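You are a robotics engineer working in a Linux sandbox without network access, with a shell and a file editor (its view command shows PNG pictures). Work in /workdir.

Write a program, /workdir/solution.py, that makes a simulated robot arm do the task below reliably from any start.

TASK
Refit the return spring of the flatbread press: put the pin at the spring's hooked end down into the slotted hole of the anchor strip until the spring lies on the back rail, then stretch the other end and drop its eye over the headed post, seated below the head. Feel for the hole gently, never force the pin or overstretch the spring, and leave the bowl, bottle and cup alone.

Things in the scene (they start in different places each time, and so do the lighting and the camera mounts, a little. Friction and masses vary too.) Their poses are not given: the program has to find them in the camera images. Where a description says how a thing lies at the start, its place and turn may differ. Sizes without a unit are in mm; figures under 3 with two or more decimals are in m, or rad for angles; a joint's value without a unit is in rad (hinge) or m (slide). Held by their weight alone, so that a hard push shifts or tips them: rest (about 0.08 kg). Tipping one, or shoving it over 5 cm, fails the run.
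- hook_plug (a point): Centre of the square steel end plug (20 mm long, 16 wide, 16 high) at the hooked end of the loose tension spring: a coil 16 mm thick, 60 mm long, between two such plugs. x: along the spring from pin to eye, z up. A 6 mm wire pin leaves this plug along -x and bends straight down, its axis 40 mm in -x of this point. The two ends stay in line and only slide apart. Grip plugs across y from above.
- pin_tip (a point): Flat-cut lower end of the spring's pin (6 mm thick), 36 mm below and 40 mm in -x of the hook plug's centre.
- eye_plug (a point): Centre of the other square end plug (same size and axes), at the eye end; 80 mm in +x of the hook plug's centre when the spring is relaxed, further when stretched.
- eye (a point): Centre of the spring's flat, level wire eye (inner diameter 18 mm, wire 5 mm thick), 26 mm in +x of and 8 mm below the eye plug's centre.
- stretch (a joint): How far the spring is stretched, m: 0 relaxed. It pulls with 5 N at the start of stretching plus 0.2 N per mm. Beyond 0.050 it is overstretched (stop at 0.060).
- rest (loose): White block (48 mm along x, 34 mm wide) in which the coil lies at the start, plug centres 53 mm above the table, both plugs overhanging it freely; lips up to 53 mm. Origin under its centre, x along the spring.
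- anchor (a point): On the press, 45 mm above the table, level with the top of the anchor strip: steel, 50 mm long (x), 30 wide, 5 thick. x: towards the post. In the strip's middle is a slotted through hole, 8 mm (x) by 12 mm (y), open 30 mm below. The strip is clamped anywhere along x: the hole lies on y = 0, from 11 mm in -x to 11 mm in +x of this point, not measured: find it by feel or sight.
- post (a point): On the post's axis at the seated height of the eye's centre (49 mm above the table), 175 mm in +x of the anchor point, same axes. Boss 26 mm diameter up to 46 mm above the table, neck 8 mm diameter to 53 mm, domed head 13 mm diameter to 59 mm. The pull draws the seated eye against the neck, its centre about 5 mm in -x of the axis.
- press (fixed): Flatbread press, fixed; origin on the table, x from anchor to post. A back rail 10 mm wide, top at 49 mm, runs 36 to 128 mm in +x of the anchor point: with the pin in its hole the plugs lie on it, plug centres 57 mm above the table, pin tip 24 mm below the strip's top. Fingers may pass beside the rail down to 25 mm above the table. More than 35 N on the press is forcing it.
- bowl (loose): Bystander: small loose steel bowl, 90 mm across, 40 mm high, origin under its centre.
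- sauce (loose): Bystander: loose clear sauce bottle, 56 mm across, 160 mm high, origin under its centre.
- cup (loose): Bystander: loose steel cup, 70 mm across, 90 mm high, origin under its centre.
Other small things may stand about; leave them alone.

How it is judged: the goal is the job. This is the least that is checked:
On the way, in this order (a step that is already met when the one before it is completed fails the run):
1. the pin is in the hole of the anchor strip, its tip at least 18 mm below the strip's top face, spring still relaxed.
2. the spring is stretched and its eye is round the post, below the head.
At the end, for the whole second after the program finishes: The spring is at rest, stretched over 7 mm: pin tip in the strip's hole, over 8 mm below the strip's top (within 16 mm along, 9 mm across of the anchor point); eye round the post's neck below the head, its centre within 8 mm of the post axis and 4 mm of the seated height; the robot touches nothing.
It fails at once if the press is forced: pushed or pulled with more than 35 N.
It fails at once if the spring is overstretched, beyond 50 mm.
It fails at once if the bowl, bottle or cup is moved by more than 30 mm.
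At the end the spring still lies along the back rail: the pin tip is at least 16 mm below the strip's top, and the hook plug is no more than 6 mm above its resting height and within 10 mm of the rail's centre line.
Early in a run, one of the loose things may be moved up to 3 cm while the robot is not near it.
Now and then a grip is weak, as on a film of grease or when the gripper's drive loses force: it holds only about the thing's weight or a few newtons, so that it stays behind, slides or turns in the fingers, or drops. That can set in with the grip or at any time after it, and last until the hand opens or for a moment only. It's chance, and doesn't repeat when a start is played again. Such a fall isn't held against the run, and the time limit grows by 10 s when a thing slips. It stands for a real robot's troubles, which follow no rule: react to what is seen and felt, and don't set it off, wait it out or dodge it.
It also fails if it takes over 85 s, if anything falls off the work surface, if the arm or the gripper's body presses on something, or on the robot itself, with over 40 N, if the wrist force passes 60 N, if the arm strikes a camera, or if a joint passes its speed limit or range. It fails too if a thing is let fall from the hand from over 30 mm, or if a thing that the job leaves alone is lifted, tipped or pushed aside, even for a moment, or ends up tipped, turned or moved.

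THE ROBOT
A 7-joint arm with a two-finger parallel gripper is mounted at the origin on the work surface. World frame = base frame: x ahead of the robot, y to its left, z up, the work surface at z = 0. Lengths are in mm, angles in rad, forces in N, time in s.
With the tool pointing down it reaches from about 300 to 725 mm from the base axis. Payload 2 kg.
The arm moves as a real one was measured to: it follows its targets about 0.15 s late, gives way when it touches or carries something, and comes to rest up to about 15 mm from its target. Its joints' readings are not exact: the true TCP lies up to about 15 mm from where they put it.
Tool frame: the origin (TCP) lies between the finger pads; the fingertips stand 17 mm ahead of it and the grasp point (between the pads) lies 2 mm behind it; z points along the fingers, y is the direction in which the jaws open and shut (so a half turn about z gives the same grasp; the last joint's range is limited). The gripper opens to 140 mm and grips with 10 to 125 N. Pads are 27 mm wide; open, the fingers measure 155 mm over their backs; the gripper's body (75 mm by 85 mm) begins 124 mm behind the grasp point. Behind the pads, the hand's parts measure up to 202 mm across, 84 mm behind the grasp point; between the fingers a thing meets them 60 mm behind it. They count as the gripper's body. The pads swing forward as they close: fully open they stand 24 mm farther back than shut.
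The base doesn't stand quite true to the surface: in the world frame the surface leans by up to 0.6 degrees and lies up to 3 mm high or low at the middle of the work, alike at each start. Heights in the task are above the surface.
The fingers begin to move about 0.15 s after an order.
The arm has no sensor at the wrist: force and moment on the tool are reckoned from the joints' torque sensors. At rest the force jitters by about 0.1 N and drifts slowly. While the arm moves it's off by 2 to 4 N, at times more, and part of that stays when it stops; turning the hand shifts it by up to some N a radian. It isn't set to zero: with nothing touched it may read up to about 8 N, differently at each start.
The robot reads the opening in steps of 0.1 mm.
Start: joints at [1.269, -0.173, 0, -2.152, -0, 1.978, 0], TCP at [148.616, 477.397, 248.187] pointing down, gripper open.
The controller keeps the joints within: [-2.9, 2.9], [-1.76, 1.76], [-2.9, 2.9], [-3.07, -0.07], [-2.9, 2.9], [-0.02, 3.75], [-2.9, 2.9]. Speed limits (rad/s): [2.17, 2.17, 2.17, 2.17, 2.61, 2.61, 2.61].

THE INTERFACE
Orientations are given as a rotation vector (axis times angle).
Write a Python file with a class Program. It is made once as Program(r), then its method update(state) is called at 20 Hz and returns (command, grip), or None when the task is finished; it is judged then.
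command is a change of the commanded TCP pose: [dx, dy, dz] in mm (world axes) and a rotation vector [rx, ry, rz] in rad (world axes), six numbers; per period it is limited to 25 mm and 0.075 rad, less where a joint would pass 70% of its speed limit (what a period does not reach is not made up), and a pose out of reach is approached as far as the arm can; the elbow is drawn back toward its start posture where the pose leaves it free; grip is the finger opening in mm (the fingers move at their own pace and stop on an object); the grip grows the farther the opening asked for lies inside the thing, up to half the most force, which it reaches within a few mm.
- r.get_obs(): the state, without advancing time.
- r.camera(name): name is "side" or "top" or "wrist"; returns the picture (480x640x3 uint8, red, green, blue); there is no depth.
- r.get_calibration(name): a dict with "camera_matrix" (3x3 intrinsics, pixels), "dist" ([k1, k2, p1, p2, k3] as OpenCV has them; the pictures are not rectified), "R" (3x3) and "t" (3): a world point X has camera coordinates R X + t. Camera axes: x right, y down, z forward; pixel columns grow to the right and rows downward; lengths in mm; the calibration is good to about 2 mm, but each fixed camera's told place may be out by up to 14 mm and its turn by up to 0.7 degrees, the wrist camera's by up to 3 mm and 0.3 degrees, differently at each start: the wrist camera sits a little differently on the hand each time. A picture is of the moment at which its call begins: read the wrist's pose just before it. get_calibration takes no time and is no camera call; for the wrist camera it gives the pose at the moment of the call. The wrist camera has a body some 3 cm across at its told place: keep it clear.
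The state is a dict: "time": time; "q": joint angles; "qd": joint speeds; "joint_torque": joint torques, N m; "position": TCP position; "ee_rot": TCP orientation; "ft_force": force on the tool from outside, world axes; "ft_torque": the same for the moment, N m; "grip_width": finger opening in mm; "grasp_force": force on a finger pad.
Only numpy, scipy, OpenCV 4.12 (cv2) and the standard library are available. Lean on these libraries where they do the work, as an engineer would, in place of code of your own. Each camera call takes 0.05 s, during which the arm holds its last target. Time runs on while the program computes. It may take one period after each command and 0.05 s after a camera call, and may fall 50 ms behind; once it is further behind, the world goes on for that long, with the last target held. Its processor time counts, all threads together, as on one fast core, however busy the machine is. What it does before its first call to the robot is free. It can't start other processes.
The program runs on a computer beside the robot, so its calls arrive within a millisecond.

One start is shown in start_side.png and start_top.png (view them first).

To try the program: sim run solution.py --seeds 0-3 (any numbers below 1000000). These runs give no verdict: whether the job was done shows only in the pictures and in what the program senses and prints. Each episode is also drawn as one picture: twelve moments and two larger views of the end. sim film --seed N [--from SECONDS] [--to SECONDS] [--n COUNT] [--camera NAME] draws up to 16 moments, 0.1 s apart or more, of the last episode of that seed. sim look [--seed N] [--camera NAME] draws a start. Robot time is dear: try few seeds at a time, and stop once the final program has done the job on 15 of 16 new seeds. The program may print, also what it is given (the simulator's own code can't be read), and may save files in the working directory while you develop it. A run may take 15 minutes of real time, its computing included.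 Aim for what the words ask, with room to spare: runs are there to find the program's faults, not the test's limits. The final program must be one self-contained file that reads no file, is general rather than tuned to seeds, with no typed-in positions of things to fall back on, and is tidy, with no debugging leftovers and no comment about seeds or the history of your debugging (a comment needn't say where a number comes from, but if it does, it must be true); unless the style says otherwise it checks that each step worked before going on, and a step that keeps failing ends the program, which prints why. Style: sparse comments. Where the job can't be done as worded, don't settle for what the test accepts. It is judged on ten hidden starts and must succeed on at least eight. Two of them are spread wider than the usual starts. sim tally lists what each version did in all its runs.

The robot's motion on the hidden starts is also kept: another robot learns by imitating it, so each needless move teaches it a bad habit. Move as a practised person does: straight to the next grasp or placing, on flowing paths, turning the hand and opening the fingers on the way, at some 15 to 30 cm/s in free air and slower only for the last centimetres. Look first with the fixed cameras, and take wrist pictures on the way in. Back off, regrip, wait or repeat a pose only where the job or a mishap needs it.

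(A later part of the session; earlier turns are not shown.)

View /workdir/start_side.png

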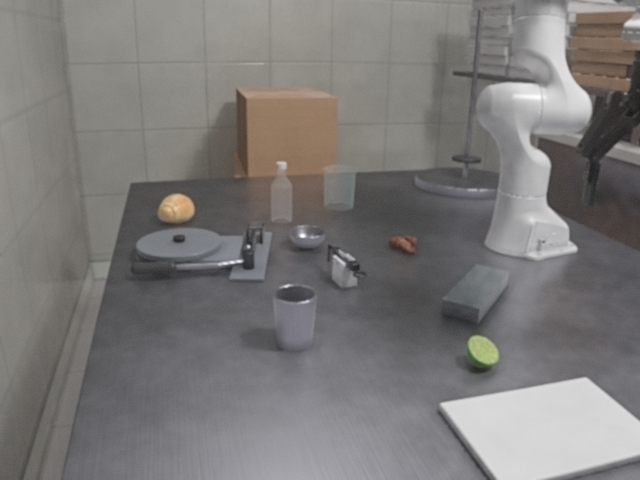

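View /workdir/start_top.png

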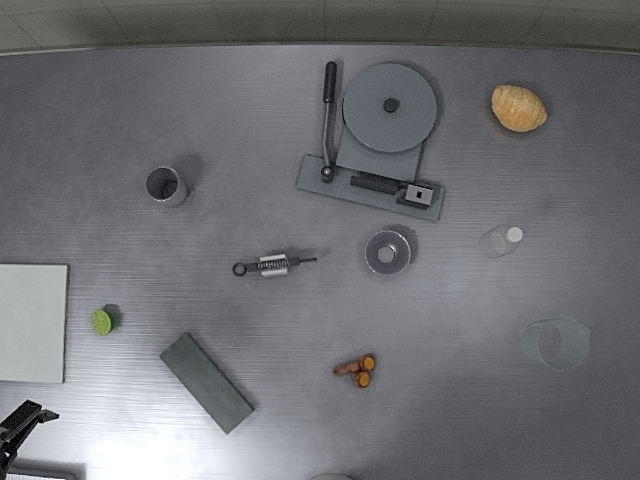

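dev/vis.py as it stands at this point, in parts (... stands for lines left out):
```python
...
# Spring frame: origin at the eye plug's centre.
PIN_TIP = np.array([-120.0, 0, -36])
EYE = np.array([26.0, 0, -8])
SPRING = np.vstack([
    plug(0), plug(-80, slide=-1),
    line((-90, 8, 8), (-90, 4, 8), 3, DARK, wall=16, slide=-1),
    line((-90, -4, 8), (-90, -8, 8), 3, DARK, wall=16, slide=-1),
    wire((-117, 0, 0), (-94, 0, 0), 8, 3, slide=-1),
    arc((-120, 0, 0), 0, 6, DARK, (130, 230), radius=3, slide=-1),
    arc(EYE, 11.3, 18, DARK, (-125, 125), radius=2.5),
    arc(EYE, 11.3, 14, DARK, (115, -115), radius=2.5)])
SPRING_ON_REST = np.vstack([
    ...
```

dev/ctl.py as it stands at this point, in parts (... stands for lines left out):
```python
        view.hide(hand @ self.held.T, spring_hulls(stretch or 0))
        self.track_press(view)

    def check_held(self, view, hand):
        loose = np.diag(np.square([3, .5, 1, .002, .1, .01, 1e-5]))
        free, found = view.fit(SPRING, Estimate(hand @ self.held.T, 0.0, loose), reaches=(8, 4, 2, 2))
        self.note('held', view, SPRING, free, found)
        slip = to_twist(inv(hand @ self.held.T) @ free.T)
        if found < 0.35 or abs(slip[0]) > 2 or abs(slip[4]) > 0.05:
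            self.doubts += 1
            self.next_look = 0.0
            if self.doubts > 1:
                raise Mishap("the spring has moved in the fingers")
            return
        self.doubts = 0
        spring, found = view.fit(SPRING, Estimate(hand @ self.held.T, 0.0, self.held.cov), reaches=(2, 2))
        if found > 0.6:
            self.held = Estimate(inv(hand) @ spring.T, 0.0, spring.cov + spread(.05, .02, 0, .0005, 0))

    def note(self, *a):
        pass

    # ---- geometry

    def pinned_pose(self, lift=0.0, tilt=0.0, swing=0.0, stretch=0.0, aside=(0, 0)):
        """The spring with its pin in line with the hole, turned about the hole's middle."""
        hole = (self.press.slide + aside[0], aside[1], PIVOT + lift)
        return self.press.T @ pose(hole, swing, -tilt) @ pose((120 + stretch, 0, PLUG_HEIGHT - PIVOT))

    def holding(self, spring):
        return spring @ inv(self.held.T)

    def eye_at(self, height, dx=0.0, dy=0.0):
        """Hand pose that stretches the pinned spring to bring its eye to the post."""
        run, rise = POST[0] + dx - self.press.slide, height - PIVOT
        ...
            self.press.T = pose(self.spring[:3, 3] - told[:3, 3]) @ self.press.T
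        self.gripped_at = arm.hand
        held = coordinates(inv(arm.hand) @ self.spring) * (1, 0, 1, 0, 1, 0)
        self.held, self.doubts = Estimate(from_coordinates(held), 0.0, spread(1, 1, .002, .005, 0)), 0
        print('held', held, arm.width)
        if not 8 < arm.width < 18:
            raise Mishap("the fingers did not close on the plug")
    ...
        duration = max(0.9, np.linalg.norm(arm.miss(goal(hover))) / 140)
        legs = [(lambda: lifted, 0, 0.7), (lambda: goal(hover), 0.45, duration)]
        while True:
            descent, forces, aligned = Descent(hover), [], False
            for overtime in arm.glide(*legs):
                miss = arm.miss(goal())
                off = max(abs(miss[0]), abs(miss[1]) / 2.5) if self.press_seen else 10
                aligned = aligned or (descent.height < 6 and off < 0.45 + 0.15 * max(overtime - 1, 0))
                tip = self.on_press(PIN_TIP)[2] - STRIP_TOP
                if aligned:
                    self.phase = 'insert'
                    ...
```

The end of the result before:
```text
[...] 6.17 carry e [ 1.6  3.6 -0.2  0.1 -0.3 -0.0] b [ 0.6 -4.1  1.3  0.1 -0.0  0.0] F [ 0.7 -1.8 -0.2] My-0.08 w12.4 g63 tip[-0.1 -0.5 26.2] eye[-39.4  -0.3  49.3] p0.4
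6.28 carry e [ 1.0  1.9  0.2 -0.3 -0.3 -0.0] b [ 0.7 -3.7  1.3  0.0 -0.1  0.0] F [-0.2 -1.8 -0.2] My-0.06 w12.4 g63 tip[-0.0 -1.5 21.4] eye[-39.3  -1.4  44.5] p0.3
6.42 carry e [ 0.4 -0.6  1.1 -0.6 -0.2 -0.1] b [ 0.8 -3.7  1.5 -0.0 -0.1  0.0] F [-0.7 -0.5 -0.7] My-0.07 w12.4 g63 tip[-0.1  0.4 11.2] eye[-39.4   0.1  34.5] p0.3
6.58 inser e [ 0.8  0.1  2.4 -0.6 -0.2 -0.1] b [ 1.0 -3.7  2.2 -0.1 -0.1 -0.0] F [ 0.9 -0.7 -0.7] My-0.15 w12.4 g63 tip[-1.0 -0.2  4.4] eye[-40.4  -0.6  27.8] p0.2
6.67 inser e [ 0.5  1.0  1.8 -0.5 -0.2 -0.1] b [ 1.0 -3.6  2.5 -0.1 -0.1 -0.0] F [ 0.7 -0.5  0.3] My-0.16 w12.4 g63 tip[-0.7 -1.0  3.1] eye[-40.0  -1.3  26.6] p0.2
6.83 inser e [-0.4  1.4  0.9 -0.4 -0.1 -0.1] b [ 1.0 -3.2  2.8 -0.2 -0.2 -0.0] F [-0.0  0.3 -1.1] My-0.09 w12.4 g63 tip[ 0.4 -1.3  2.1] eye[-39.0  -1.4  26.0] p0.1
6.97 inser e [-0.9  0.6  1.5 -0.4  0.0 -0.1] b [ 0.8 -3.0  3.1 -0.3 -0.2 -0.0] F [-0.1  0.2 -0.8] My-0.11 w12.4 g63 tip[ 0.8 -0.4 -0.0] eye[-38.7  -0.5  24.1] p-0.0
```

```bash
cd /workdir; python3 dev/show.py 1863 i 0 0 19,20,21,22,23,24
```

View /tmp/z.png

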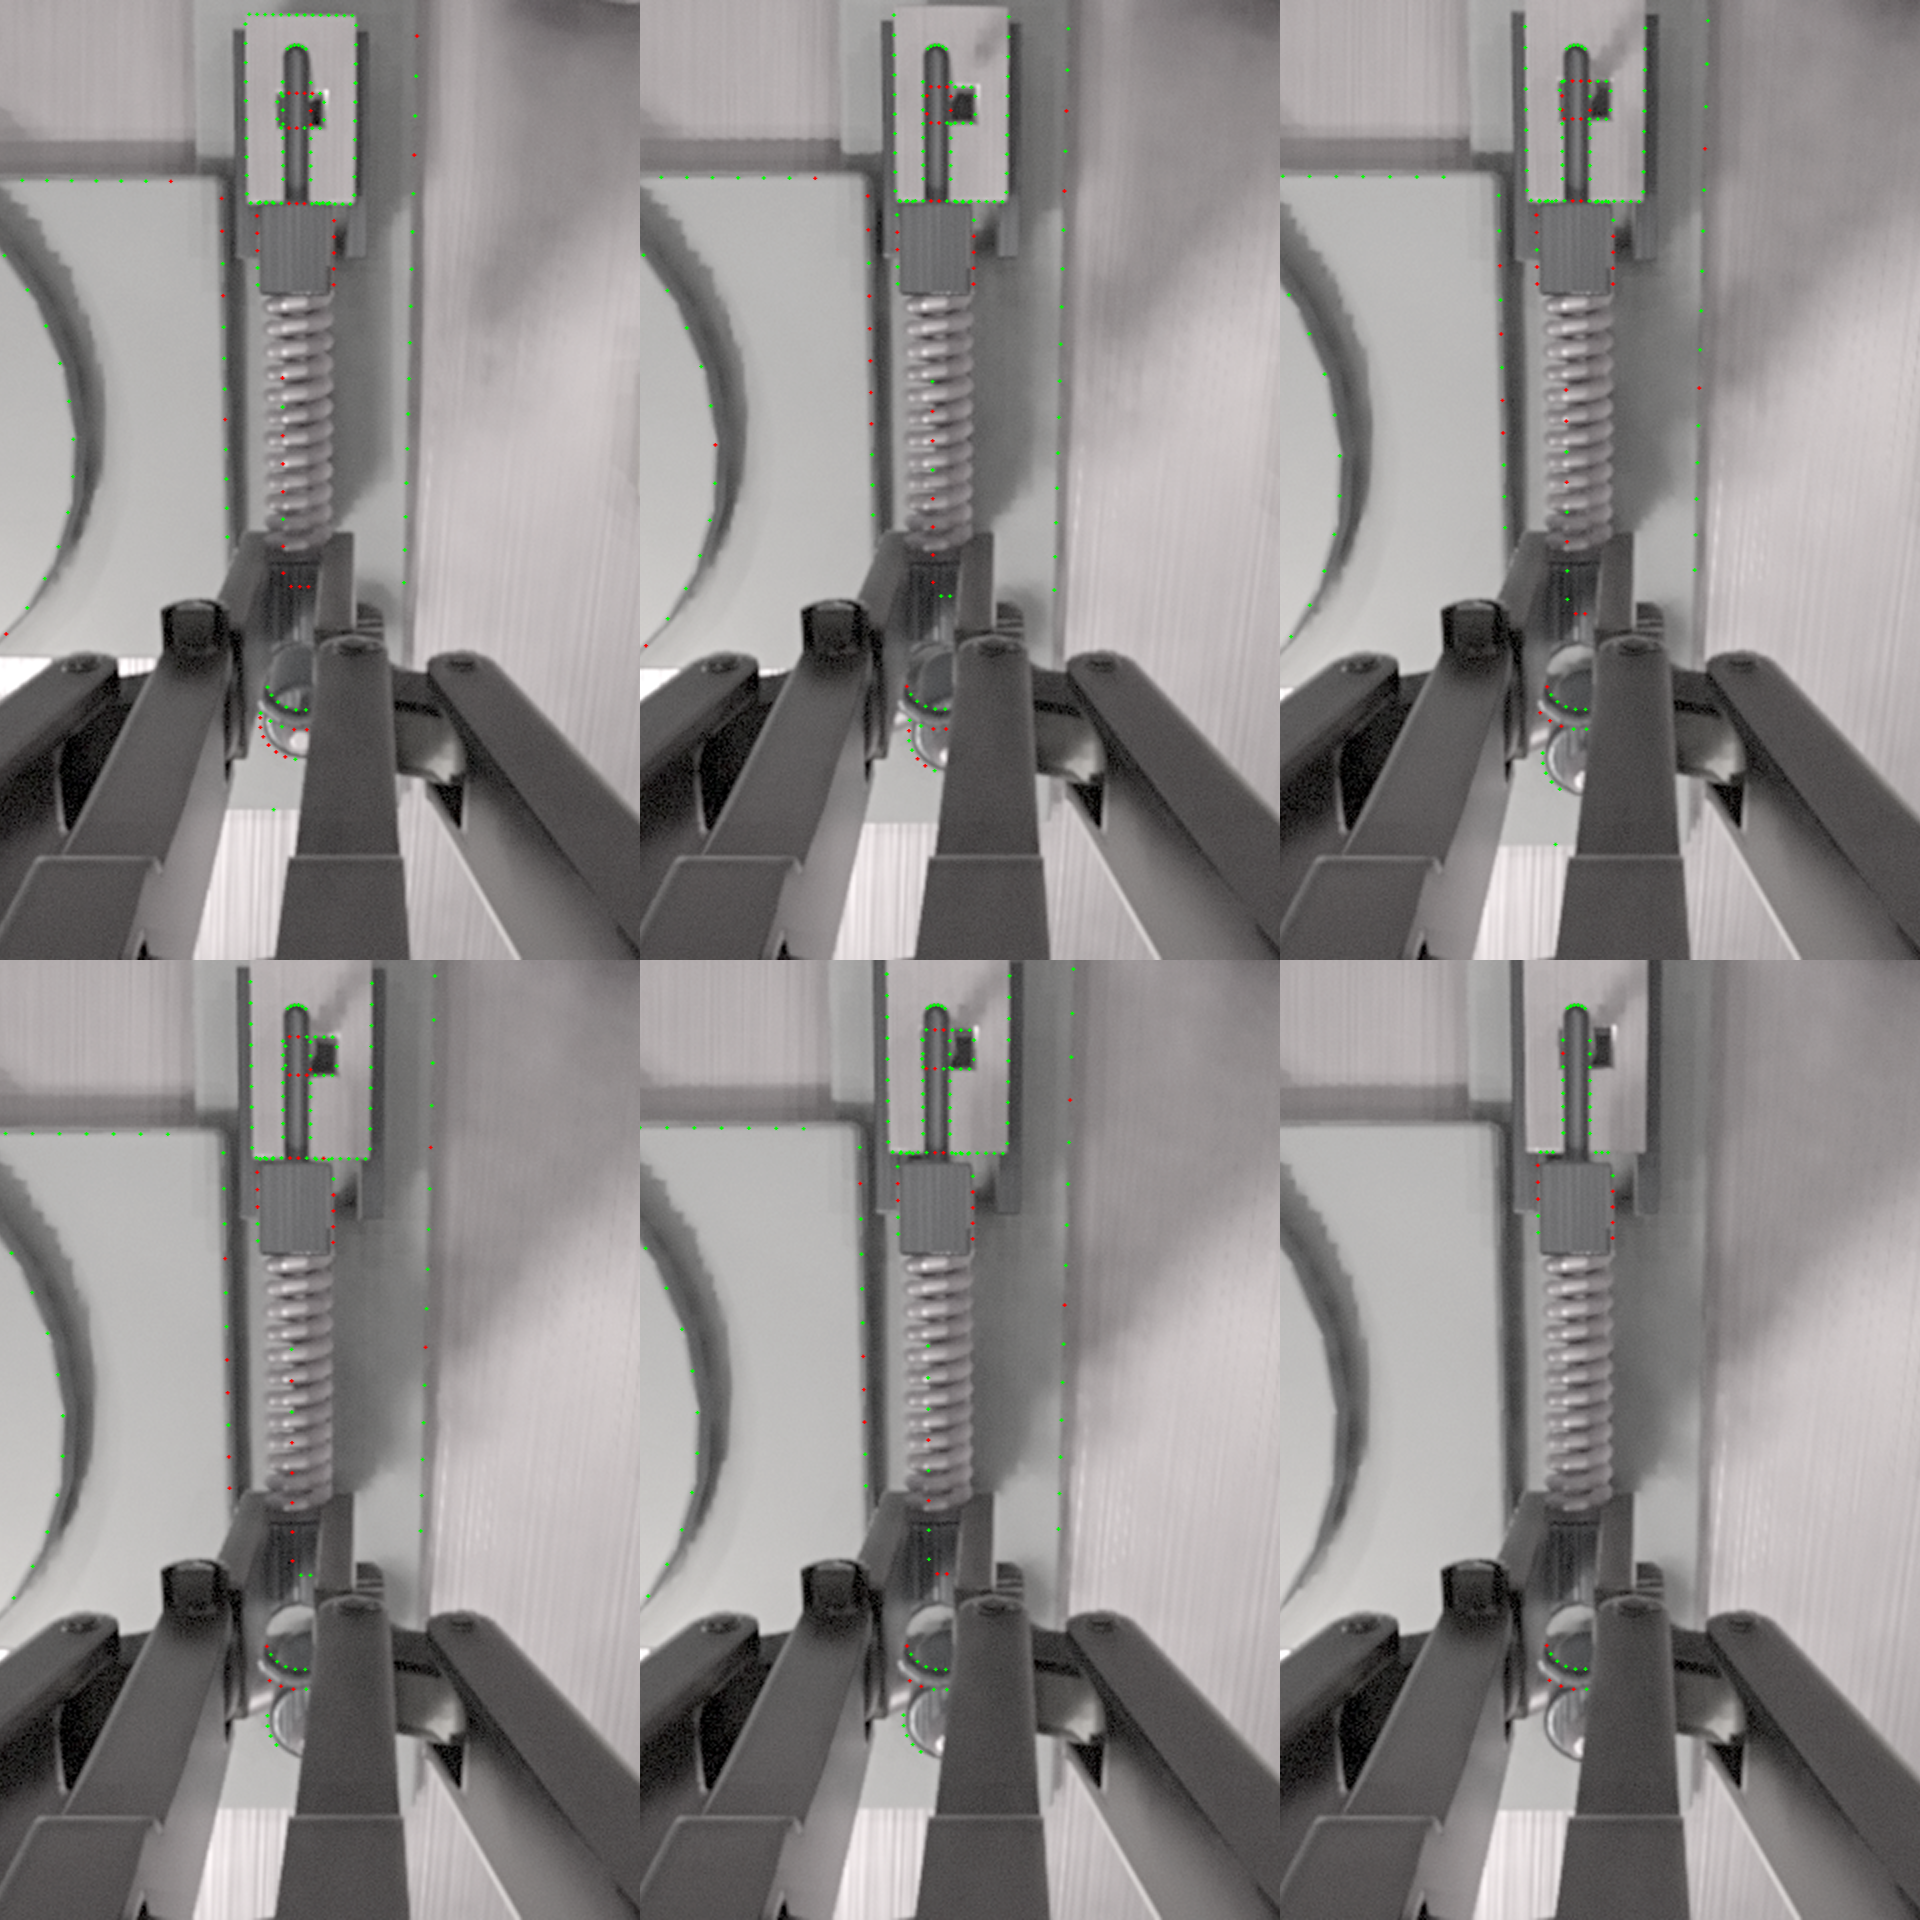

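```bash
cd /workdir; python3 - <<'E'
s=open('dev/vis.py').read()
s=s.replace("    arc((-120, 0, 0), 0, 6, DARK, (130, 230), radius=3, slide=-1),\n","    BEND,\n").replace("SPRING = np.vstack([\n    plug","BEND = arc((-120, 0, 0), 0, 6, DARK, (130, 230), radius=3, slide=-1)\nSPRING = np.vstack([\n    plug")
open('dev/vis.py','w').write(s)
s=open('dev/ctl.py').read()
a=s.index("    def check_held(");b=s.index("    def note(")
s=s[:a]+'''    def check_held(self, view, hand):
        T = hand @ self.held.T
        offset, weight, _, _ = view.edges(BEND, T, 0.0, 4)
        in_place = np.mean(weight * (np.abs(offset) < 2)) > 0.5
        if not in_place:
            as_held = view.fit(SPRING, Estimate(T, 0.0, spread(.1, .1, 0, 0, 0)), reaches=(2,))[1]
            spring, found = self.find_in_hand(view, hand)
            slip = to_twist(inv(T) @ spring.T)
            self.note('held', view, SPRING, spring, found)
            moved = found > as_held + 0.05 and (abs(slip[4]) > 0.04 or np.linalg.norm(slip[:3]) > 2)
            if moved or as_held < 0.25:
                self.doubts, self.next_look = self.doubts + 1, 0.0
                if self.doubts > 1:
                    raise Mishap("the spring has moved in the fingers")
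                return
        self.doubts = 0
        if in_place and self.held_looks < 3:
            spring, found = view.fit(SPRING, Estimate(T, 0.0, self.held.cov), reaches=(3, 2))
            self.note('held', view, SPRING, spring, found)
            if found > 0.6:
                self.held = Estimate(inv(hand) @ spring.T, 0.0, spring.cov)
                self.held_looks += 1

    def find_in_hand(self, view, hand):
        loose = np.diag(np.square([2, .5, 2, .002, .08, .01, 1e-5]))
        turned = [hand @ self.held.T @ pose(pitch=-a) for a in (-.1, 0, .1, .2, .3, .42, .55, .7, .85, 1)]
        fits = [view.fit(SPRING, Estimate(T, 0.0, loose), reaches=(7, 3, 2)) for T in turned]
        return max(fits, key=lambda fit: fit[1])

'''+s[b:]
s=s.replace("        self.held, self.doubts = Estimate(from_coordinates(held), 0.0, spread(1, 1, .002, .005, 0)), 0\n","        self.held = Estimate(from_coordinates(held), 0.0, spread(1, 1, .002, .005, 0))\n        self.doubts = self.held_looks = 0\n")
s=s.replace("""                aligned = aligned or (descent.height < 6 and off < 0.45 + 0.15 * max(overtime - 1, 0))
""","""                steady = steady + 1 if off < 0.5 + 0.2 * max(overtime - 1, 0) else 0
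                aligned = aligned or (descent.height < 6 and steady > 2)
""").replace("descent, forces, aligned = Descent(hover), [], False","descent, forces, steady, aligned = Descent(hover), [], 0, False")
open('dev/ctl.py','w').write(s)
E
cat dev/vis.py dev/ctl.py dev/log.py > dev/all.py; sim run dev/all.py --seeds 3;  python3 dev/show.py 1863 n 6 30| grep -v spring; python3 dev/show.py 1863 l 6.2 20 | cut -c1-200
```

```text
seed 3: ran (13.95 s, 0.2 s of it while the program computed)
  peaks (forces smoothed over 0.04 s; joint_speed as a share of its limit): {'wrist_N': 12.75, 'joint_speed': 0.34}
  printed:
    survey [-0.29  0.27  1.54] 0.898180041273179 0.9914577197187764 0.8036496079240517 -9.720447916526641
    held [ 0.48  0.   -8.97 -0.   -0.01  0.  ] 12.42
    contact 8.025 -20.896219518711305
    drop 10.975 48.072576576004316
    final 0.5687030548509332 [-5.74  1.11  3.79] 33.805492698631646
    The spring is refitted.
    log 1863
seed 3 drawn, picture: /workdir/pics/film_23_3.png
1 run
19 6.12 carry press [577.70 -59.59   5.13  92.75   0.31  -0.47] -10.5 0.79
20 6.33 carry press [577.59 -59.60   4.80  92.80   0.30  -0.54] -10.5 0.79
21 6.53 insert press [577.45 -59.22   4.67  92.85   0.31  -0.58] -10.4 0.85
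22 6.72 insert press [577.39 -59.16   4.60  92.87   0.30  -0.61] -10.4 0.81
23 6.92 insert press [577.42 -59.03   4.46  92.87   0.31  -0.65] -10.4 0.80
24 7.12 insert press [577.42 -58.95   4.42  92.90   0.33  -0.68] -10.4 0.83
25 7.33 insert press [577.41 -58.86   4.37  92.88   0.33  -0.70] -10.4 0.79
26 7.53 insert press [577.41 -58.78   4.32  92.90   0.34  -0.73] -10.4 0.74
27 7.72 insert press [577.30 -58.52   4.32  92.89   0.35  -0.75] -10.4 0.77
28 7.92 insert press [577.23 -58.24   4.39  92.89   0.35  -0.76] -10.4 0.75
29 8.12 stretch press [577.10 -58.28   4.34  92.93   0.36  -0.77] -10.4 0.72
30 8.32 stretch press [577.08 -58.38   4.31  92.95   0.37  -0.79] -10.4 0.75
31 8.53 stretch press [576.97 -58.75   4.27  92.95   0.37  -0.80] -10.4 0.74
32 8.72 stretch press [576.60 -59.46   4.02  92.92   0.39  -0.80] -10.4 0.75
33 8.93 stretch press [576.57 -59.74   3.90  92.88   0.40  -0.80] -10.4 0.78
34 9.12 stretch press [576.52 -59.24   3.82  92.85   0.40  -0.81] -10.4 0.74
35 9.32 stretch press [576.72 -58.99   3.94  92.81   0.40  -0.81] -10.4 0.71
36 9.53 stretch press [576.97 -58.66   4.15  92.84   0.39  -0.82] -10.4 0.73
37 9.72 stretch press [577.21 -58.35   4.37  92.85   0.38  -0.81] -10.4 0.68
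38 9.93 drop press [577.23 -58.16   4.39  92.85   0.37  -0.81] -10.4 0.74
39 10.12 drop press [577.27 -58.13   4.41  92.84   0.37  -0.81] -10.4 0.73
40 10.32 drop press [577.27 -58.12   4.60  92.86   0.36  -0.81] -10.4 0.74
41 10.53 drop press [577.44 -57.76   4.69  92.89   0.36  -0.82] -10.4 0.74
42 10.72 drop press [577.61 -57.33   4.82  92.96   0.35  -0.82] -10.4 0.70
43 10.93 drop press [577.97 -56.92   4.84  93.02   0.35  -0.82] -10.4 0.64
6.22 carry e [ 1.2  3.0 -0.6 -0.0 -0.3 -0.0] b [ 0.7 -3.8  1.2  0.1 -0.1  0.0] F [-0.3 -0.2 -0.7] My-0.06 w12.4 g63 tip[-0.0 -1.7 24.0] eye[-39.3  -1.6  47.2] p0.3
6.28 carry e [ 1.0  1.8  0.2 -0.3 -0.3 -0.0] b [ 0.7 -3.7  1.3  0.0 -0.1  0.0] F [-0.2 -1.8 -0.2] My-0.07 w12.4 g63 tip[-0.0 -1.5 21.3] eye[-39.3  -1.4  44.5] p0.3
6.38 carry e [ 0.5 -0.2  0.5 -0.6 -0.3 -0.1] b [ 0.8 -3.7  1.4 -0.0 -0.1  0.0] F [ 1.2 -0.9 -1.3] My-0.13 w12.4 g63 tip[ 0.0 -0.1 14.9] eye[-39.3  -0.3  38.1] p0.3
6.42 carry e [ 0.4 -0.5  1.1 -0.6 -0.2 -0.1] b [ 0.8 -3.7  1.5 -0.0 -0.1  0.0] F [-0.7 -0.5 -0.7] My-0.07 w12.4 g63 tip[-0.1  0.4 11.2] eye[-39.4   0.1  34.5] p0.3
6.47 inser e [ 0.6 -0.7  2.4 -0.7 -0.2 -0.1] b [ 0.8 -3.8  1.8 -0.1 -0.1  0.0] F [ 0.2 -0.2 -1.4] My-0.09 w12.4 g63 tip[-0.3  0.6  8.1] eye[-39.7   0.4  31.4] p0.3
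6.58 inser e [ 0.8  0.1  2.4 -0.6 -0.2 -0.1] b [ 1.0 -3.7  2.2 -0.1 -0.1 -0.0] F [ 1.0 -0.7 -0.7] My-0.15 w12.4 g63 tip[-1.0 -0.2  4.4] eye[-40.4  -0.6  27.7] p0.3
6.62 inser e [ 0.7  0.6  2.1 -0.5 -0.2 -0.1] b [ 1.0 -3.7  2.4 -0.1 -0.1 -0.0] F [ 1.6 -1.0 -0.3] My-0.22 w12.4 g63 tip[-0.9 -0.6  3.4] eye[-40.3  -0.9  26.8] p0.2
6.67 inser e [ 0.5  1.0  1.8 -0.5 -0.2 -0.1] b [ 1.0 -3.6  2.5 -0.1 -0.1 -0.0] F [ 0.7 -0.4  0.3] My-0.16 w12.4 g63 tip[-0.7 -1.0  3.1] eye[-40.1  -1.2  26.6] p0.2
6.78 inser e [ 0.0  1.4  0.9 -0.5 -0.1 -0.1] b [ 1.0 -3.3  2.7 -0.2 -0.2 -0.0] F [ 0.2 -0.5  0.2] My-0.15 w12.4 g63 tip[-0.1 -1.4  2.7] eye[-39.5  -1.6  26.4] p0.1
6.83 inser e [-0.4  1.3  0.9 -0.4 -0.1 -0.1] b [ 1.0 -3.2  2.8 -0.2 -0.2 -0.0] F [-0.0  0.3 -1.1] My-0.09 w12.4 g63 tip[ 0.3 -1.3  2.1] eye[-39.1  -1.4  25.8] p0.1
6.88 inser e [-0.6  1.1  1.2 -0.5 -0.0 -0.1] b [ 1.0 -3.1  2.9 -0.2 -0.2 -0.0] F [ 0.2 -0.1 -1.1] My-0.09 w12.4 g63 tip[ 0.6 -1.0  1.4] eye[-38.8  -1.1  25.2] p0.1
6.97 inser e [-0.8  0.6  1.5 -0.4  0.0 -0.1] b [ 0.8 -3.0  3.1 -0.3 -0.2 -0.0] F [-0.1  0.2 -0.9] My-0.11 w12.4 g63 tip[ 0.7 -0.4 -0.1] eye[-38.7  -0.5  24.0] p-0.0
7.03 inser e [-0.7  0.4  1.7 -0.4  0.0 -0.0] b [ 0.8 -3.0  3.2 -0.3 -0.2 -0.0] F [-0.6  0.1 -0.8] My-0.03 w12.4 g63 tip[ 0.7 -0.2 -0.8] eye[-38.8  -0.3  23.3] p-0.1
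7.08 inser e [-0.6  0.3  1.8 -0.4  0.1 -0.0] b [ 0.7 -2.9  3.4 -0.3 -0.1 -0.0] F [-1.0  0.1 -0.4] My-0.02 w12.4 g63 tip[ 0.6 -0.0 -1.3] eye[-38.9  -0.2  22.9] p-0.1
7.17 inser e [-0.6  0.5  1.3 -0.4  0.1  0.0] b [ 0.6 -2.8  3.5 -0.3 -0.1 -0.0] F [-0.9 -0.5 -0.9] My0.05 w12.4 g63 tip[ 0.6 -0.2 -2.0] eye[-38.9  -0.5  22.4] p-0.2
7.22 inser e [-0.9  0.6  1.0 -0.3  0.2 -0.0] b [ 0.6 -2.8  3.6 -0.3 -0.1 -0.0] F [-0.2 -1.7 -1.1] My-0.03 w12.4 g63 tip[ 0.9 -0.3 -2.4] eye[-38.6  -0.5  22.1] p-0.2
7.28 inser e [-1.1  0.6  1.0 -0.3  0.2 -0.0] b [ 0.5 -2.7  3.7 -0.3 -0.1 -0.0] F [-0.7 -0.7 -0.9] My-0.01 w12.4 g63 tip[ 1.2 -0.2 -2.7] eye[-38.4  -0.5  21.8] p-0.2
7.38 inser e [-1.5  0.4  0.9 -0.3  0.3 -0.0] b [ 0.3 -2.6  3.8 -0.4 -0.1 -0.0] F [-0.5 -0.1 -0.9] My-0.03 w12.4 g63 tip[ 1.5 -0.1 -3.7] eye[-38.1  -0.2  21.0] p-0.3
7.42 inser e [-1.6  0.2  1.0 -0.3  0.3 -0.0] b [ 0.2 -2.6  3.8 -0.4 -0.1 -0.0] F [ 0.1 -0.0 -1.8] My-0.02 w12.4 g63 tip[ 1.6  0.2 -4.4] eye[-37.9   0.1  20.4] p-0.3
7.47 inser e [-1.6 -0.0  1.0 -0.3  0.3 -0.0] b [ 0.1 -2.6  3.9 -0.4 -0.1 -0.0] F [-0.5 -0.3 -1.9] My0.02 w12.4 g63 tip[ 1.7  0.4 -5.0] eye[-37.9   0.3  19.9] p-0.3
7.58 inser e [-1.5 -0.4 -0.3 -0.2  0.4  0.0] b [-0.2 -2.7  3.7 -0.4 -0.0 -0.0] F [-1.1 -1.4 -0.7] My-0.00 w12.4 g63 tip[ 1.6  0.8 -6.5] eye[-38.0   0.6  18.5] p-0.4
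7.62 inser e [-1.5 -0.6 -0.7 -0.2  0.4  0.0] b [-0.3 -2.7  3.7 -0.4 -0.0 -0.0] F [ 0.2 -0.8 -1.0] My-0.05 w12.4 g63 tip[ 1.6  1.1 -7.8] eye[-38.1   0.8  17.2] p-0.4
7.67 inser e [-1.4 -0.9 -0.3 -0.2  0.4  0.0] b [-0.4 -2.8  3.6 -0.4 -0.0 -0.0] F [ 0.7 -1.5  0.5] My-0.16 w12.4 g63 tip[ 1.5  1.4 -9.3] eye[-38.1   1.1  15.8] p-0.4
7.78 inser e [-1.4 -0.9 -0.0 -0.2  0.4  0.0] b [-0.6 -2.9  3.5 -0.4  0.0 -0.0] F [ 0.8  0.0 -2.0] My-0.02 w12.4 g63 tip[  1.3   1.3 -12.8] eye[-38.3   1.1  12.3] p-0.4
7.83 inser e [-1.4 -0.8  0.4 -0.2  0.4  0.0] b [-0.7 -3.0  3.5 -0.4  0.0 -0.0] F [ 0.1 -0.8 -1.2] My-0.05 w12.4 g63 tip[  1.4   1.2 -14.9] eye[-38.3   1.0  10.2] p-0.4
7.88 inser e [-1.4 -0.6  1.2 -0.2  0.4  0.0] b [-0.8 -3.0  3.6 -0.4  0.1 -0.0] F [ 0.1 -0.9 -1.6] My-0.03 w12.4 g63 tip[  1.4   1.1 -16.8] eye[-38.2   0.9   8.3] p-0.4
7.97 inser e [-1.3 -0.1  1.0 -0.2  0.4  0.0] b [-1.0 -3.0  3.7 -0.5  0.1 -0.0] F [ 0.6 -1.0 -1.6] My-0.05 w12.4 g63 tip[  1.2   0.6 -19.9] eye[-38.4   0.5   5.1] p-0.4
8.03 stret e [-1.1  0.2 -0.7 -0.1  0.4  0.0] b [-1.0 -3.0  3.6 -0.5  0.1 -0.0] F [ 0.7  1.1  8.3] My-0.51 w12.4 g63 tip[  1.2   0.4 -20.9] eye[-38.4   0.3   4.2] p-0.4
8.07 stret e [-1.1  0.7 -1.9 -0.1  0.4  0.0] b [-1.1 -2.9  3.5 -0.5  0.1 -0.0] F [-0.0  0.2  3.0] My-0.13 w12.4 g63 tip[  1.2  -0.1 -20.7] eye[-38.4  -0.2   4.4] p-0.4
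8.18 stret e [-1.0  0.8 -2.7 -0.1  0.4  0.0] b [-1.3 -2.8  3.1 -0.5  0.2 -0.0] F [-0.7  0.8  3.8] My-0.00 w12.4 g63 tip[  1.3  -0.2 -20.8] eye[-38.4  -0.5   4.4] p-0.5
8.22 stret e [-0.9  0.8 -2.5 -0.1  0.4  0.1] b [-1.3 -2.7  2.9 -0.5  0.2 -0.0] F [-0.1  0.8  4.1] My-0.15 w12.4 g63 tip[  1.2  -0.2 -21.0] eye[-38.4  -0.5   4.4] p-0.5
8.28 stret e [-0.9  0.8 -2.2 -0.1  0.3  0.1] b [-1.4 -2.7  2.7 -0.5  0.2 -0.0] F [ 0.6  0.6  4.1] My-0.31 w12.4 g63 tip[  1.2  -0.1 -21.1] eye[-38.5  -0.5   4.4] p-0.6
8.38 stret e [-0.3  0.8 -0.1 -0.1 -0.4  0.1] b [-1.4 -2.5  2.7 -0.5  0.1 -0.0] F [ 1.4 -0.8 -0.5] My-0.37 w12.4 g63 tip[  0.6  -0.3 -21.2] eye[-39.2  -0.6   4.6] p-0.7
8.43 stret e [ 0.6  0.8  1.5 -0.1 -0.7  0.0] b [-1.4 -2.5  2.8 -0.5  0.1  0.0] F [ 0.9 -0.1 -1.4] My-0.23 w12.4 g63 tip[ -0.3  -0.3 -21.9] eye[-40.2  -0.6   4.8] p-1.1
8.47 stret e [ 0.8  0.9  2.4 -0.1 -0.6  0.1] b [-1.3 -2.4  3.0 -0.5  0.1  0.0] F [ 3.2  0.9 -2.0] My-0.74 w12.4 g63 tip[ -0.3  -0.4 -22.9] eye[-40.5  -0.8   5.1] p-1.6
8.57 stret e [ 1.1  0.9  4.3 -0.0 -0.8  0.1] b [-1.1 -2.3  3.7 -0.5  0.0  0.0] F [ 3.5 -2.0 -3.3] My-0.53 w12.4 g63 tip[  0.4  -0.6 -24.0] eye[-40.7  -1.0   7.7] p-3.0
8.62 stret e [ 1.4  0.7  3.9 -0.0 -0.7  0.1] b [-0.9 -2.2  4.0 -0.5  0.0  0.0] F [ 3.3 -0.3 -2.4] My-0.91 w12.4 g63 tip[  0.4  -0.4 -23.6] eye[-41.2  -0.8  10.2] p-3.9
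8.68 stret e [ 1.6  0.5  2.3  0.0 -0.4  0.1] b [-0.7 -2.2  4.2 -0.5 -0.0  0.1] F [ 2.3 -0.1 -2.1] My-0.71 w12.4 g63 tip[  0.4  -0.2 -22.5] eye[-41.7  -0.6  13.2] p-4.6
8.78 stret e [ 1.8 -0.2 -0.4  0.0 -0.3  0.1] b [-0.4 -2.2  4.1 -0.5 -0.0  0.1] F [ 1.2 -0.8 -2.7] My-0.39 w12.4 g63 tip[  1.1  -0.1 -19.6] eye[-41.8  -0.2  18.8] p-5.7
8.82 stret e [ 2.0 -0.4 -1.5  0.1 -0.3  0.0] b [-0.2 -2.3  4.0 -0.5 -0.0  0.1] F [ 0.7 -0.7 -2.2] My-0.02 w12.4 g63 tip[  1.1   0.0 -18.6] eye[-42.1  -0.0  20.7] p-6.1
8.88 stret e [ 2.2 -0.4 -2.1  0.1 -0.2  0.0] b [-0.0 -2.3  3.8 -0.5 -0.1  0.1] F [ 0.1  0.3 -1.8] My0.11 w12.4 g63 tip[  1.1   0.0 -18.1] eye[-42.2   0.0  21.7] p-6.3
8.97 stret e [ 2.2 -0.5 -1.9  0.1 -0.1 -0.1] b [ 0.3 -2.4  3.5 -0.5 -0.1  0.1] F [-1.2 -2.0 -1.8] My0.47 w12.4 g63 tip[  3.1   0.0 -18.3] eye[-40.3   0.3  21.8] p-6.4
9.03 stret e [ 1.6 -1.0 -1.6  0.0 -0.1 -0.2] b [ 0.5 -2.5  3.4 -0.5 -0.1  0.1] F [-4.5 -0.9 -2.1] My2.04 w12.4 g63 tip[  5.2   0.2 -18.6] eye[-38.3   0.8  21.5] p-6.4
9.07 stret e [ 1.6 -1.3 -1.4 -0.0  0.0 -0.3] b [ 0.6 -2.6  3.2 -0.5 -0.1  0.1] F [-5.4 -0.5 -1.6] My2.32 w12.4 g63 tip[  6.4   0.3 -18.8] eye[-37.0   1.2  21.3] p-6.4
9.18 stret e [ 1.3 -1.1 -1.6 -0.0  0.3 -0.3] b [ 0.8 -2.7  3.0 -0.5 -0.0  0.0] F [-8.3 -0.4 -0.4] My2.65 w12.4 g63 tip[ 11.2   0.1 -18.9] eye[-32.4   1.1  21.5] p-6.5
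9.22 stret e [ 0.1 -0.8 -1.6 -0.0  0.4 -0.3] b [ 0.8 -2.8  2.9 -0.5 -0.0  0.0] F [-7.8  0.1  0.6] My3.10 w12.4 g63 tip[ 15.4   0.0 -18.8] eye[-28.1   0.8  21.6] p-6.5
9.28 stret e [-1.6 -0.7 -1.4  0.0  0.4 -0.3] b [ 0.7 -2.8  2.8 -0.5 -0.0  0.0] F [-8.8  0.1 -0.8] My3.34 w12.4 g63 tip[ 19.3  -0.1 -18.6] eye[-24.2   0.7  21.6] p-6.4
9.38 stret e [-0.9 -0.6 -1.2  0.0  0.3 -0.3] b [ 0.5 -2.9  2.6 -0.5  0.0 -0.0] F [-10.3  -0.1  -1.3] My3.52 w12.4 g63 tip[ 25.0   0.1 -18.3] eye[-18.3   1.0  21.2] p-6.2
9.43 stret e [-0.5 -0.6 -0.9  0.0  0.3 -0.3] b [ 0.5 -3.0  2.5 -0.5  0.0 -0.0] F [-10.1  -0.6   0.3] My3.90 w12.4 g63 tip[ 28.0   0.0 -18.3] eye[-15.1   0.9  20.9] p-6.0
9.47 stret e [-0.8 -0.6 -0.5  0.0  0.2 -0.3] b [ 0.4 -3.0  2.5 -0.5  0.0 -0.1] F [-10.9  -0.4   0.3] My4.13 w12.4 g63 tip[ 30.5  -0.0 -18.3] eye[-12.5   0.9  20.5] p-5.9
9.57 stret e [ 0.1 -0.5  0.1  0.1  0.2 -0.3] b [ 0.4 -3.1  2.5 -0.5  0.1 -0.1] F [-12.1  -0.4  -0.6] My4.27 w12.4 g63 tip[ 34.9   0.1 -18.6] eye[-8.0  0.8 19.7] p-5.7
9.62 stret e [-0.1 -0.4  0.3  0.1  0.2 -0.3] b [ 0.4 -3.1  2.5 -0.5  0.1 -0.1] F [-11.8  -0.6   0.3] My4.64 w12.4 g63 tip[ 37.5   0.0 -18.5] eye[-5.4  0.7 19.5] p-5.6
9.68 stret e [-0.8 -0.4  0.4  0.1  0.1 -0.3] b [ 0.4 -3.1  2.6 -0.5  0.1 -0.1] F [-11.8  -0.2  -0.2] My4.71 w12.4 g63 tip[ 39.5   0.0 -18.3] eye[-3.2  0.6 19.5] p-5.5
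9.78 stret e [-0.9  0.0  0.4  0.1  0.1 -0.2] b [ 0.2 -3.1  2.6 -0.5  0.1 -0.1] F [-12.5   0.1  -0.1] My4.82 w12.4 g63 tip[ 41.8  -0.0 -18.1] eye[-0.8  0.4 19.4] p-5.4
9.82 drop e [-0.7  0.2  0.4  0.1  0.1 -0.1] b [ 0.2 -3.1  2.7 -0.5  0.1 -0.1] F [-12.7  -0.2  -0.4] My4.88 w12.4 g63 tip[ 42.5  -0.1 -18.1] eye[-0.2  0.1 19.4] p-5.3
9.88 drop e [-0.5  0.3  0.6  0.1  0.1 -0.1] b [ 0.1 -3.1  2.7 -0.4  0.1 -0.1] F [-12.8   0.2  -0.3] My4.88 w12.4 g63 tip[ 42.5  -0.2 -18.1] eye[-0.1 -0.0 19.3] p-5.3
9.97 drop e [-0.1  0.3  0.7  0.1  0.1 -0.0] b [ 0.1 -3.0  2.8 -0.4  0.1 -0.1] F [-12.7   0.4   0.1] My4.92 w12.4 g63 tip[ 42.3  -0.2 -18.2] eye[-0.3 -0.1 19.1] p-5.3
10.03 drop e [ 0.1  0.3  0.6  0.1  0.1 -0.0] b [ 0.1 -3.0  2.9 -0.4  0.1 -0.1] F [-12.4  -0.0   0.3] My4.86 w12.4 g63 tip[ 42.1  -0.2 -18.1] eye[-0.5 -0.1 19.1] p-5.3
10.07 drop e [ 0.1  0.3  0.6  0.1  0.1 -0.0] b [ 0.2 -3.0  2.9 -0.4  0.1 -0.1] F [-12.3   0.1  -0.1] My4.83 w12.4 g63 tip[ 42.1  -0.2 -18.1] eye[-0.5 -0.1 19.1] p-5.2
10.18 drop e [ 0.2  0.2  0.1  0.1  0.1 -0.0] b [ 0.2 -2.9  3.0 -0.4  0.1 -0.1] F [-13.0  -0.5   0.3] My4.79 w12.4 g63 tip[ 41.9  -0.1 -18.0] eye[-0.6  0.1 18.8] p-5.1
10.22 drop e [ 0.3 -0.0 -0.1  0.0  0.2 -0.1] b [ 0.2 -2.9  3.0 -0.4  0.1 -0.1] F [-13.4  -0.4  -0.5] My4.82 w12.4 g63 tip[ 41.7   0.1 -18.0] eye[-0.7  0.3 18.4] p-4.9
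10.28 drop e [ 0.1 -0.2 -0.0  0.0  0.2 -0.1] b [ 0.2 -3.0  3.0 -0.4  0.1 -0.1] F [-13.7  -0.6  -0.7] My4.83 w12.4 g63 tip[ 41.7   0.2 -18.1] eye[-0.5  0.5 17.9] p-4.8
10.38 drop e [ 0.3 -0.3 -0.5 -0.0  0.3 -0.1] b [ 0.2 -3.0  2.9 -0.4  0.1 -0.2] F [-12.8  -0.0  -1.4] My4.75 w12.4 g63 tip[ 41.3   0.1 -18.6] eye[-0.7  0.4 16.2] p-4.3
10.43 drop e [ 0.4 -0.2 -0.5 -0.0  0.3 -0.1] b [ 0.2 -3.0  2.9 -0.4  0.1 -0.2] F [-11.9   0.7  -0.7] My4.67 w12.4 g63 tip[ 40.9   0.1 -18.9] eye[-0.7  0.4 15.0] p-3.9
10.47 drop e [ 0.1 -0.2 -0.1 -0.0  0.2 -0.1] b [ 0.2 -3.0  2.9 -0.4  0.2 -0.2] F [-13.1   0.4   0.2] My4.70 w12.4 g63 tip[ 41.1   0.0 -19.3] eye[-0.3  0.3 13.8] p-3.6
10.57 drop e [-0.2 -0.1 -0.4 -0.1  0.3 -0.1] b [ 0.2 -3.0  2.8 -0.4  0.2 -0.2] F [-11.8   0.1   0.0] My4.63 w12.4 g63 tip[ 40.6   0.2 -19.8] eye[-0.3  0.3 11.2] p-2.8
10.62 drop e [-0.3 -0.1 -0.4 -0.1  0.3 -0.1] b [ 0.1 -3.0  2.8 -0.4  0.2 -0.2] F [-13.1  -1.1  -0.3] My4.67 w12.4 g63 tip[ 40.5   0.1 -20.0] eye[-0.2  0.3  9.9] p-2.3
10.68 drop e [-0.8 -0.1 -0.1 -0.1  0.2 -0.1] b [ 0.0 -3.0  2.8 -0.4  0.2 -0.2] F [-12.8  -0.3  -1.1] My4.64 w12.4 g63 tip[ 40.8   0.1 -20.3] eye[ 0.3  0.3  8.6] p-1.9
10.78 drop e [-0.7  0.0 -0.3 -0.1  0.2 -0.1] b [-0.1 -3.0  2.7 -0.4  0.2 -0.2] F [-12.4  -0.6   0.2] My4.58 w12.4 g63 tip[ 40.0   0.1 -20.8] eye[ 0.0  0.1  6.1] p-1.1
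10.82 drop e [-0.6  0.0 -0.3 -0.1  0.2 -0.1] b [-0.2 -3.0  2.7 -0.4  0.2 -0.2] F [-11.4   0.4   0.3] My4.41 w12.4 g63 tip[ 39.7   0.0 -21.0] eye[-0.1  0.0  4.8] p-0.7
10.88 drop e [-0.7  0.1 -0.0 -0.1  0.2 -0.1] b [-0.2 -3.0  2.7 -0.4  0.2 -0.2] F [-12.4  -0.8   0.5] My4.45 w12.4 g63 tip[ 39.7  -0.0 -21.3] eye[ 0.1 -0.0  3.8] p-0.4
10.97 ease e [-0.4  0.3 -0.1 -0.1  0.1 -0.0] b [-0.3 -3.0  2.7 -0.4  0.2 -0.2] F [-11.6   1.6   5.1] My4.38 w12.4 g63 tip[ 39.1   0.1 -21.5] eye[-0.3 -0.1  2.2] p0.1
11.03 ease e [-0.4  0.6 -0.7 -0.0  0.1  0.0] b [-0.4 -2.9  2.7 -0.4  0.3 -0.2] F [-12.6  -0.9   0.1] My4.41 w12.4 g63 tip[ 39.1  -0.1 -21.0] eye[-0.1 -0.4  2.2] p0.3
11.07 ease e [-0.5  0.6 -0.9  0.0  0.1  0.0] b [-0.4 -2.9  2.6 -0.4  0.3 -0.2] F [-12.6  -0.6   0.1] My4.40 w12.4 g63 tip[ 39.2  -0.1 -20.7] eye[-0.0 -0.4  2.1] p0.5
11.12 ease e [-0.5  0.6 -1.0  0.0  0.1  0.0] b [-0.5 -2.8  2.5 -0.4  0.3 -0.2] F [-12.4  -0.7   0.4] My4.33 w12.4 g63 tip[ 39.1  -0.1 -20.5] eye[-0.0 -0.4  2.1] p0.5
11.18 ease e [-0.6  0.6 -1.0  0.0  0.1  0.0] b [-0.5 -2.8  2.4 -0.4  0.3 -0.2] F [-12.5  -0.6   0.3] My4.25 w12.4 g63 tip[ 39.1  -0.2 -20.5] eye[-0.0 -0.5  2.1] p0.5
11.22 ease e [-0.8  0.6 -1.0  0.0  0.1  0.0] b [-0.6 -2.7  2.4 -0.4  0.3 -0.2] F [-12.5  -0.5   0.3] My4.22 w12.4 g63 tip[ 39.1  -0.2 -20.5] eye[-0.0 -0.5  2.1] p0.5
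11.28 ease e [-1.2  0.6 -0.9  0.0  0.0  0.0] b [-0.7 -2.7  2.3 -0.4  0.3 -0.2] F [-12.3  -0.4   0.3] My4.24 w12.4 g63 tip[ 39.1  -0.2 -20.5] eye[-0.0 -0.4  2.1] p0.5
11.32 ease e [-1.5  0.6 -0.7  0.0 -0.0  0.1] b [-0.8 -2.6  2.2 -0.4  0.3 -0.2] F [-11.8  -0.7  -0.3] My4.10 w12.4 g63 tip[ 38.9  -0.1 -20.5] eye[-0.2 -0.5  2.1] p0.5
11.38 ease e [-1.4  0.7 -0.6  0.0 -0.1  0.1] b [-0.9 -2.6  2.2 -0.4  0.3 -0.2] F [-10.6  -0.4   0.4] My3.93 w12.4 g63 tip[ 38.2  -0.1 -20.6] eye[-1.0 -0.6  2.1] p0.5
11.43 ease e [-0.3  0.8 -0.3 -0.0 -0.1  0.2] b [-0.9 -2.5  2.2 -0.4  0.3 -0.2] F [-9.4  0.1 -0.1] My3.75 w12.4 g63 tip[ 36.5  -0.1 -20.6] eye[-2.7 -0.7  2.0] p0.5
11.47 ease e [ 2.0  1.0 -0.1 -0.0 -0.2  0.3] b [-0.8 -2.5  2.1 -0.4  0.2 -0.2] F [-5.6  1.2  0.8] My1.63 w12.4 g63 tip[ 33.6  -0.1 -20.6] eye[-5.6 -1.0  1.9] p0.6
11.53 ease e [ 2.0  1.1 -0.0 -0.0 -0.0  0.3] b [-0.6 -2.4  2.1 -0.4  0.2 -0.2] F [-0.3  1.4  0.8] My0.30 w12.4 g63 tip[ 33.1  -0.1 -21.0] eye[-6.1 -1.0  2.0] p0.4
11.57 ease e [ 1.6  1.0  0.1 -0.0 -0.1  0.3] b [-0.5 -2.3  2.2 -0.4  0.2 -0.2] F [-0.6  1.6  1.2] My0.66 w12.4 g63 tip[ 33.1  -0.1 -21.0] eye[-6.1 -1.0  2.0] p0.4
11.62 ease e [ 1.3  0.9  0.1 -0.0 -0.1  0.3] b [-0.4 -2.2  2.2 -0.4  0.2 -0.2] F [-0.6  0.9  0.5] My0.72 w12.4 g63 tip[ 33.1  -0.1 -21.0] eye[-6.1 -0.9  2.0] p0.4
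11.68 open e [ 1.2  0.9  0.2 -0.0 -0.1  0.3] b [-0.3 -2.2  2.2 -0.4  0.2 -0.1] F [-1.0  0.9  0.5] My0.80 w12.4 g63 tip[ 33.1  -0.1 -21.0] eye[-6.1 -0.9  2.0] p0.4
11.72 open e [ 1.2  0.9  0.2 -0.0 -0.1  0.3] b [-0.2 -2.1  2.2 -0.4  0.2 -0.1] F [-1.0  0.9  0.6] My0.80 w12.4 g63 tip[ 33.1  -0.1 -21.0] eye[-6.1 -0.9  2.0] p0.4
11.78 open e [ 1.1  0.8  0.2 -0.0 -0.1  0.3] b [-0.1 -2.0  2.2 -0.4  0.2 -0.1] F [-1.0  0.7  0.4] My0.79 w12.4 g63 tip[ 33.1  -0.1 -21.0] eye[-6.1 -0.9  2.0] p0.4
11.82 open e [ 1.1  0.8  0.2 -0.0 -0.1  0.3] b [-0.0 -2.0  2.2 -0.4  0.2 -0.1] F [-1.0  0.7  0.2] My0.80 w12.4 g63 tip[ 33.1  -0.0 -21.0] eye[-6.1 -0.8  2.0] p0.4
11.88 open e [ 1.1  0.6  0.4 -0.1 -0.1  0.3] b [ 0.1 -1.9  2.2 -0.4  0.2 -0.1] F [ 0.3 -0.6 -0.8] My0.07 w22.4 g0 tip[ 33.1   0.2 -21.3] eye[-6.1 -0.6  1.7] p0.4
11.93 open e [ 0.6  0.4  0.6 -0.1 -0.1  0.2] b [ 0.1 -1.9  2.3 -0.5  0.2 -0.1] F [ 1.7 -0.7 -0.6] My-0.07 w34.8 g0 tip[ 33.7   0.3 -21.5] eye[-5.6 -0.4  1.6] p0.4
11.97 open e [-0.1  0.3  0.6 -0.1 -0.1  0.2] b [ 0.1 -1.9  2.3 -0.5  0.2 -0.1] F [ 0.5 -1.0 -0.1] My-0.00 w46.5 g0 tip[ 34.4   0.2 -21.5] eye[-4.9 -0.3  1.6] p0.4
12.03 open e [-0.7  0.3  0.6 -0.1 -0.0  0.1] b [ 0.1 -1.9  2.4 -0.5  0.2 -0.1] F [ 0.6 -0.2 -0.2] My-0.03 w48.0 g0 tip[ 34.9   0.1 -21.5] eye[-4.3 -0.2  1.6] p0.3
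12.07 open e [-1.0  0.3  0.8 -0.0 -0.0  0.1] b [-0.0 -1.9  2.4 -0.5  0.2 -0.1] F [ 0.0 -0.2 -0.7] My0.02 w48.0 g0 tip[ 35.2   0.0 -21.4] eye[-4.1 -0.3  1.8] p0.3
12.12 open e [-1.0  0.5  1.6  0.0 -0.0  0.1] b [-0.1 -1.8  2.6 -0.5  0.2 -0.1] F [ 0.7 -0.6 -1.5] My0.03 w48.0 g0 tip[ 35.2  -0.2 -21.0] eye[-4.0 -0.5  2.2] p0.3
12.18 open e [-1.1  1.0  3.1  0.1 -0.0  0.1] b [-0.2 -1.7  2.8 -0.5  0.2 -0.1] F [-0.0 -1.2 -0.8] My0.02 w48.0 g0 tip[ 35.3  -0.9 -19.7] eye[-4.0 -1.1  3.5] p0.3
12.22 open e [-1.3  1.6  4.9  0.2  0.0  0.1] b [-0.3 -1.6  3.2 -0.4  0.2 -0.1] F [-0.5  1.0 -2.0] My0.07 w48.0 g0 tip[ 35.4  -1.6 -16.9] eye[-3.9 -1.8  6.3] p0.3
12.28 open e [-1.5  2.4  6.1  0.2  0.0  0.1] b [-0.4 -1.4  3.7 -0.4  0.2 -0.1] F [ 0.5 -0.6 -2.5] My0.04 w48.0 g0 tip[ 35.5  -2.5 -11.9] eye[-3.8 -2.7 11.4] p0.3
12.32 open e [-1.8  3.3  6.1  0.2  0.1  0.0] b [-0.5 -1.2  4.2 -0.4  0.2 -0.1] F [-0.4 -1.5 -2.3] My0.08 w48.0 g0 tip[35.6 -3.5 -4.5] eye[-3.7 -3.8 18.8] p0.3
12.38 open e [-2.0  4.0  4.4  0.3  0.1  0.0] b [-0.7 -0.9  4.5 -0.4  0.2 -0.1] F [ 0.1 -1.2 -0.3] My-0.00 w48.0 g0 tip[35.8 -4.4  5.0] eye[-3.5 -4.7 28.4] p0.2
12.43 open e [-2.1  4.4  1.1  0.3  0.1  0.0] b [-0.9 -0.5  4.6 -0.4  0.2 -0.1] F [-0.3 -0.9 -0.9] My0.08 w48.0 g0 tip[35.8 -4.8 15.7] eye[-3.5 -5.2 39.2] p0.2
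12.47 open e [-2.1  3.9 -3.0  0.3  0.2  0.0] b [-1.0 -0.2  4.4 -0.4  0.2 -0.1] F [ 0.3 -0.0  0.1] My0.05 w48.0 g0 tip[35.7 -4.5 26.1] eye[-3.6 -4.8 49.7] p0.2
12.57 open e [-2.1  3.9 -3.0  0.3  0.2  0.0] b [-1.0 -0.2  4.4 -0.4  0.2 -0.1] F [ 1.4 -1.8  1.3] My-0.10 w48.0 g0 tip[35.1 -1.4 40.2] eye[-4.3 -2.0 63.9] p0.1
```

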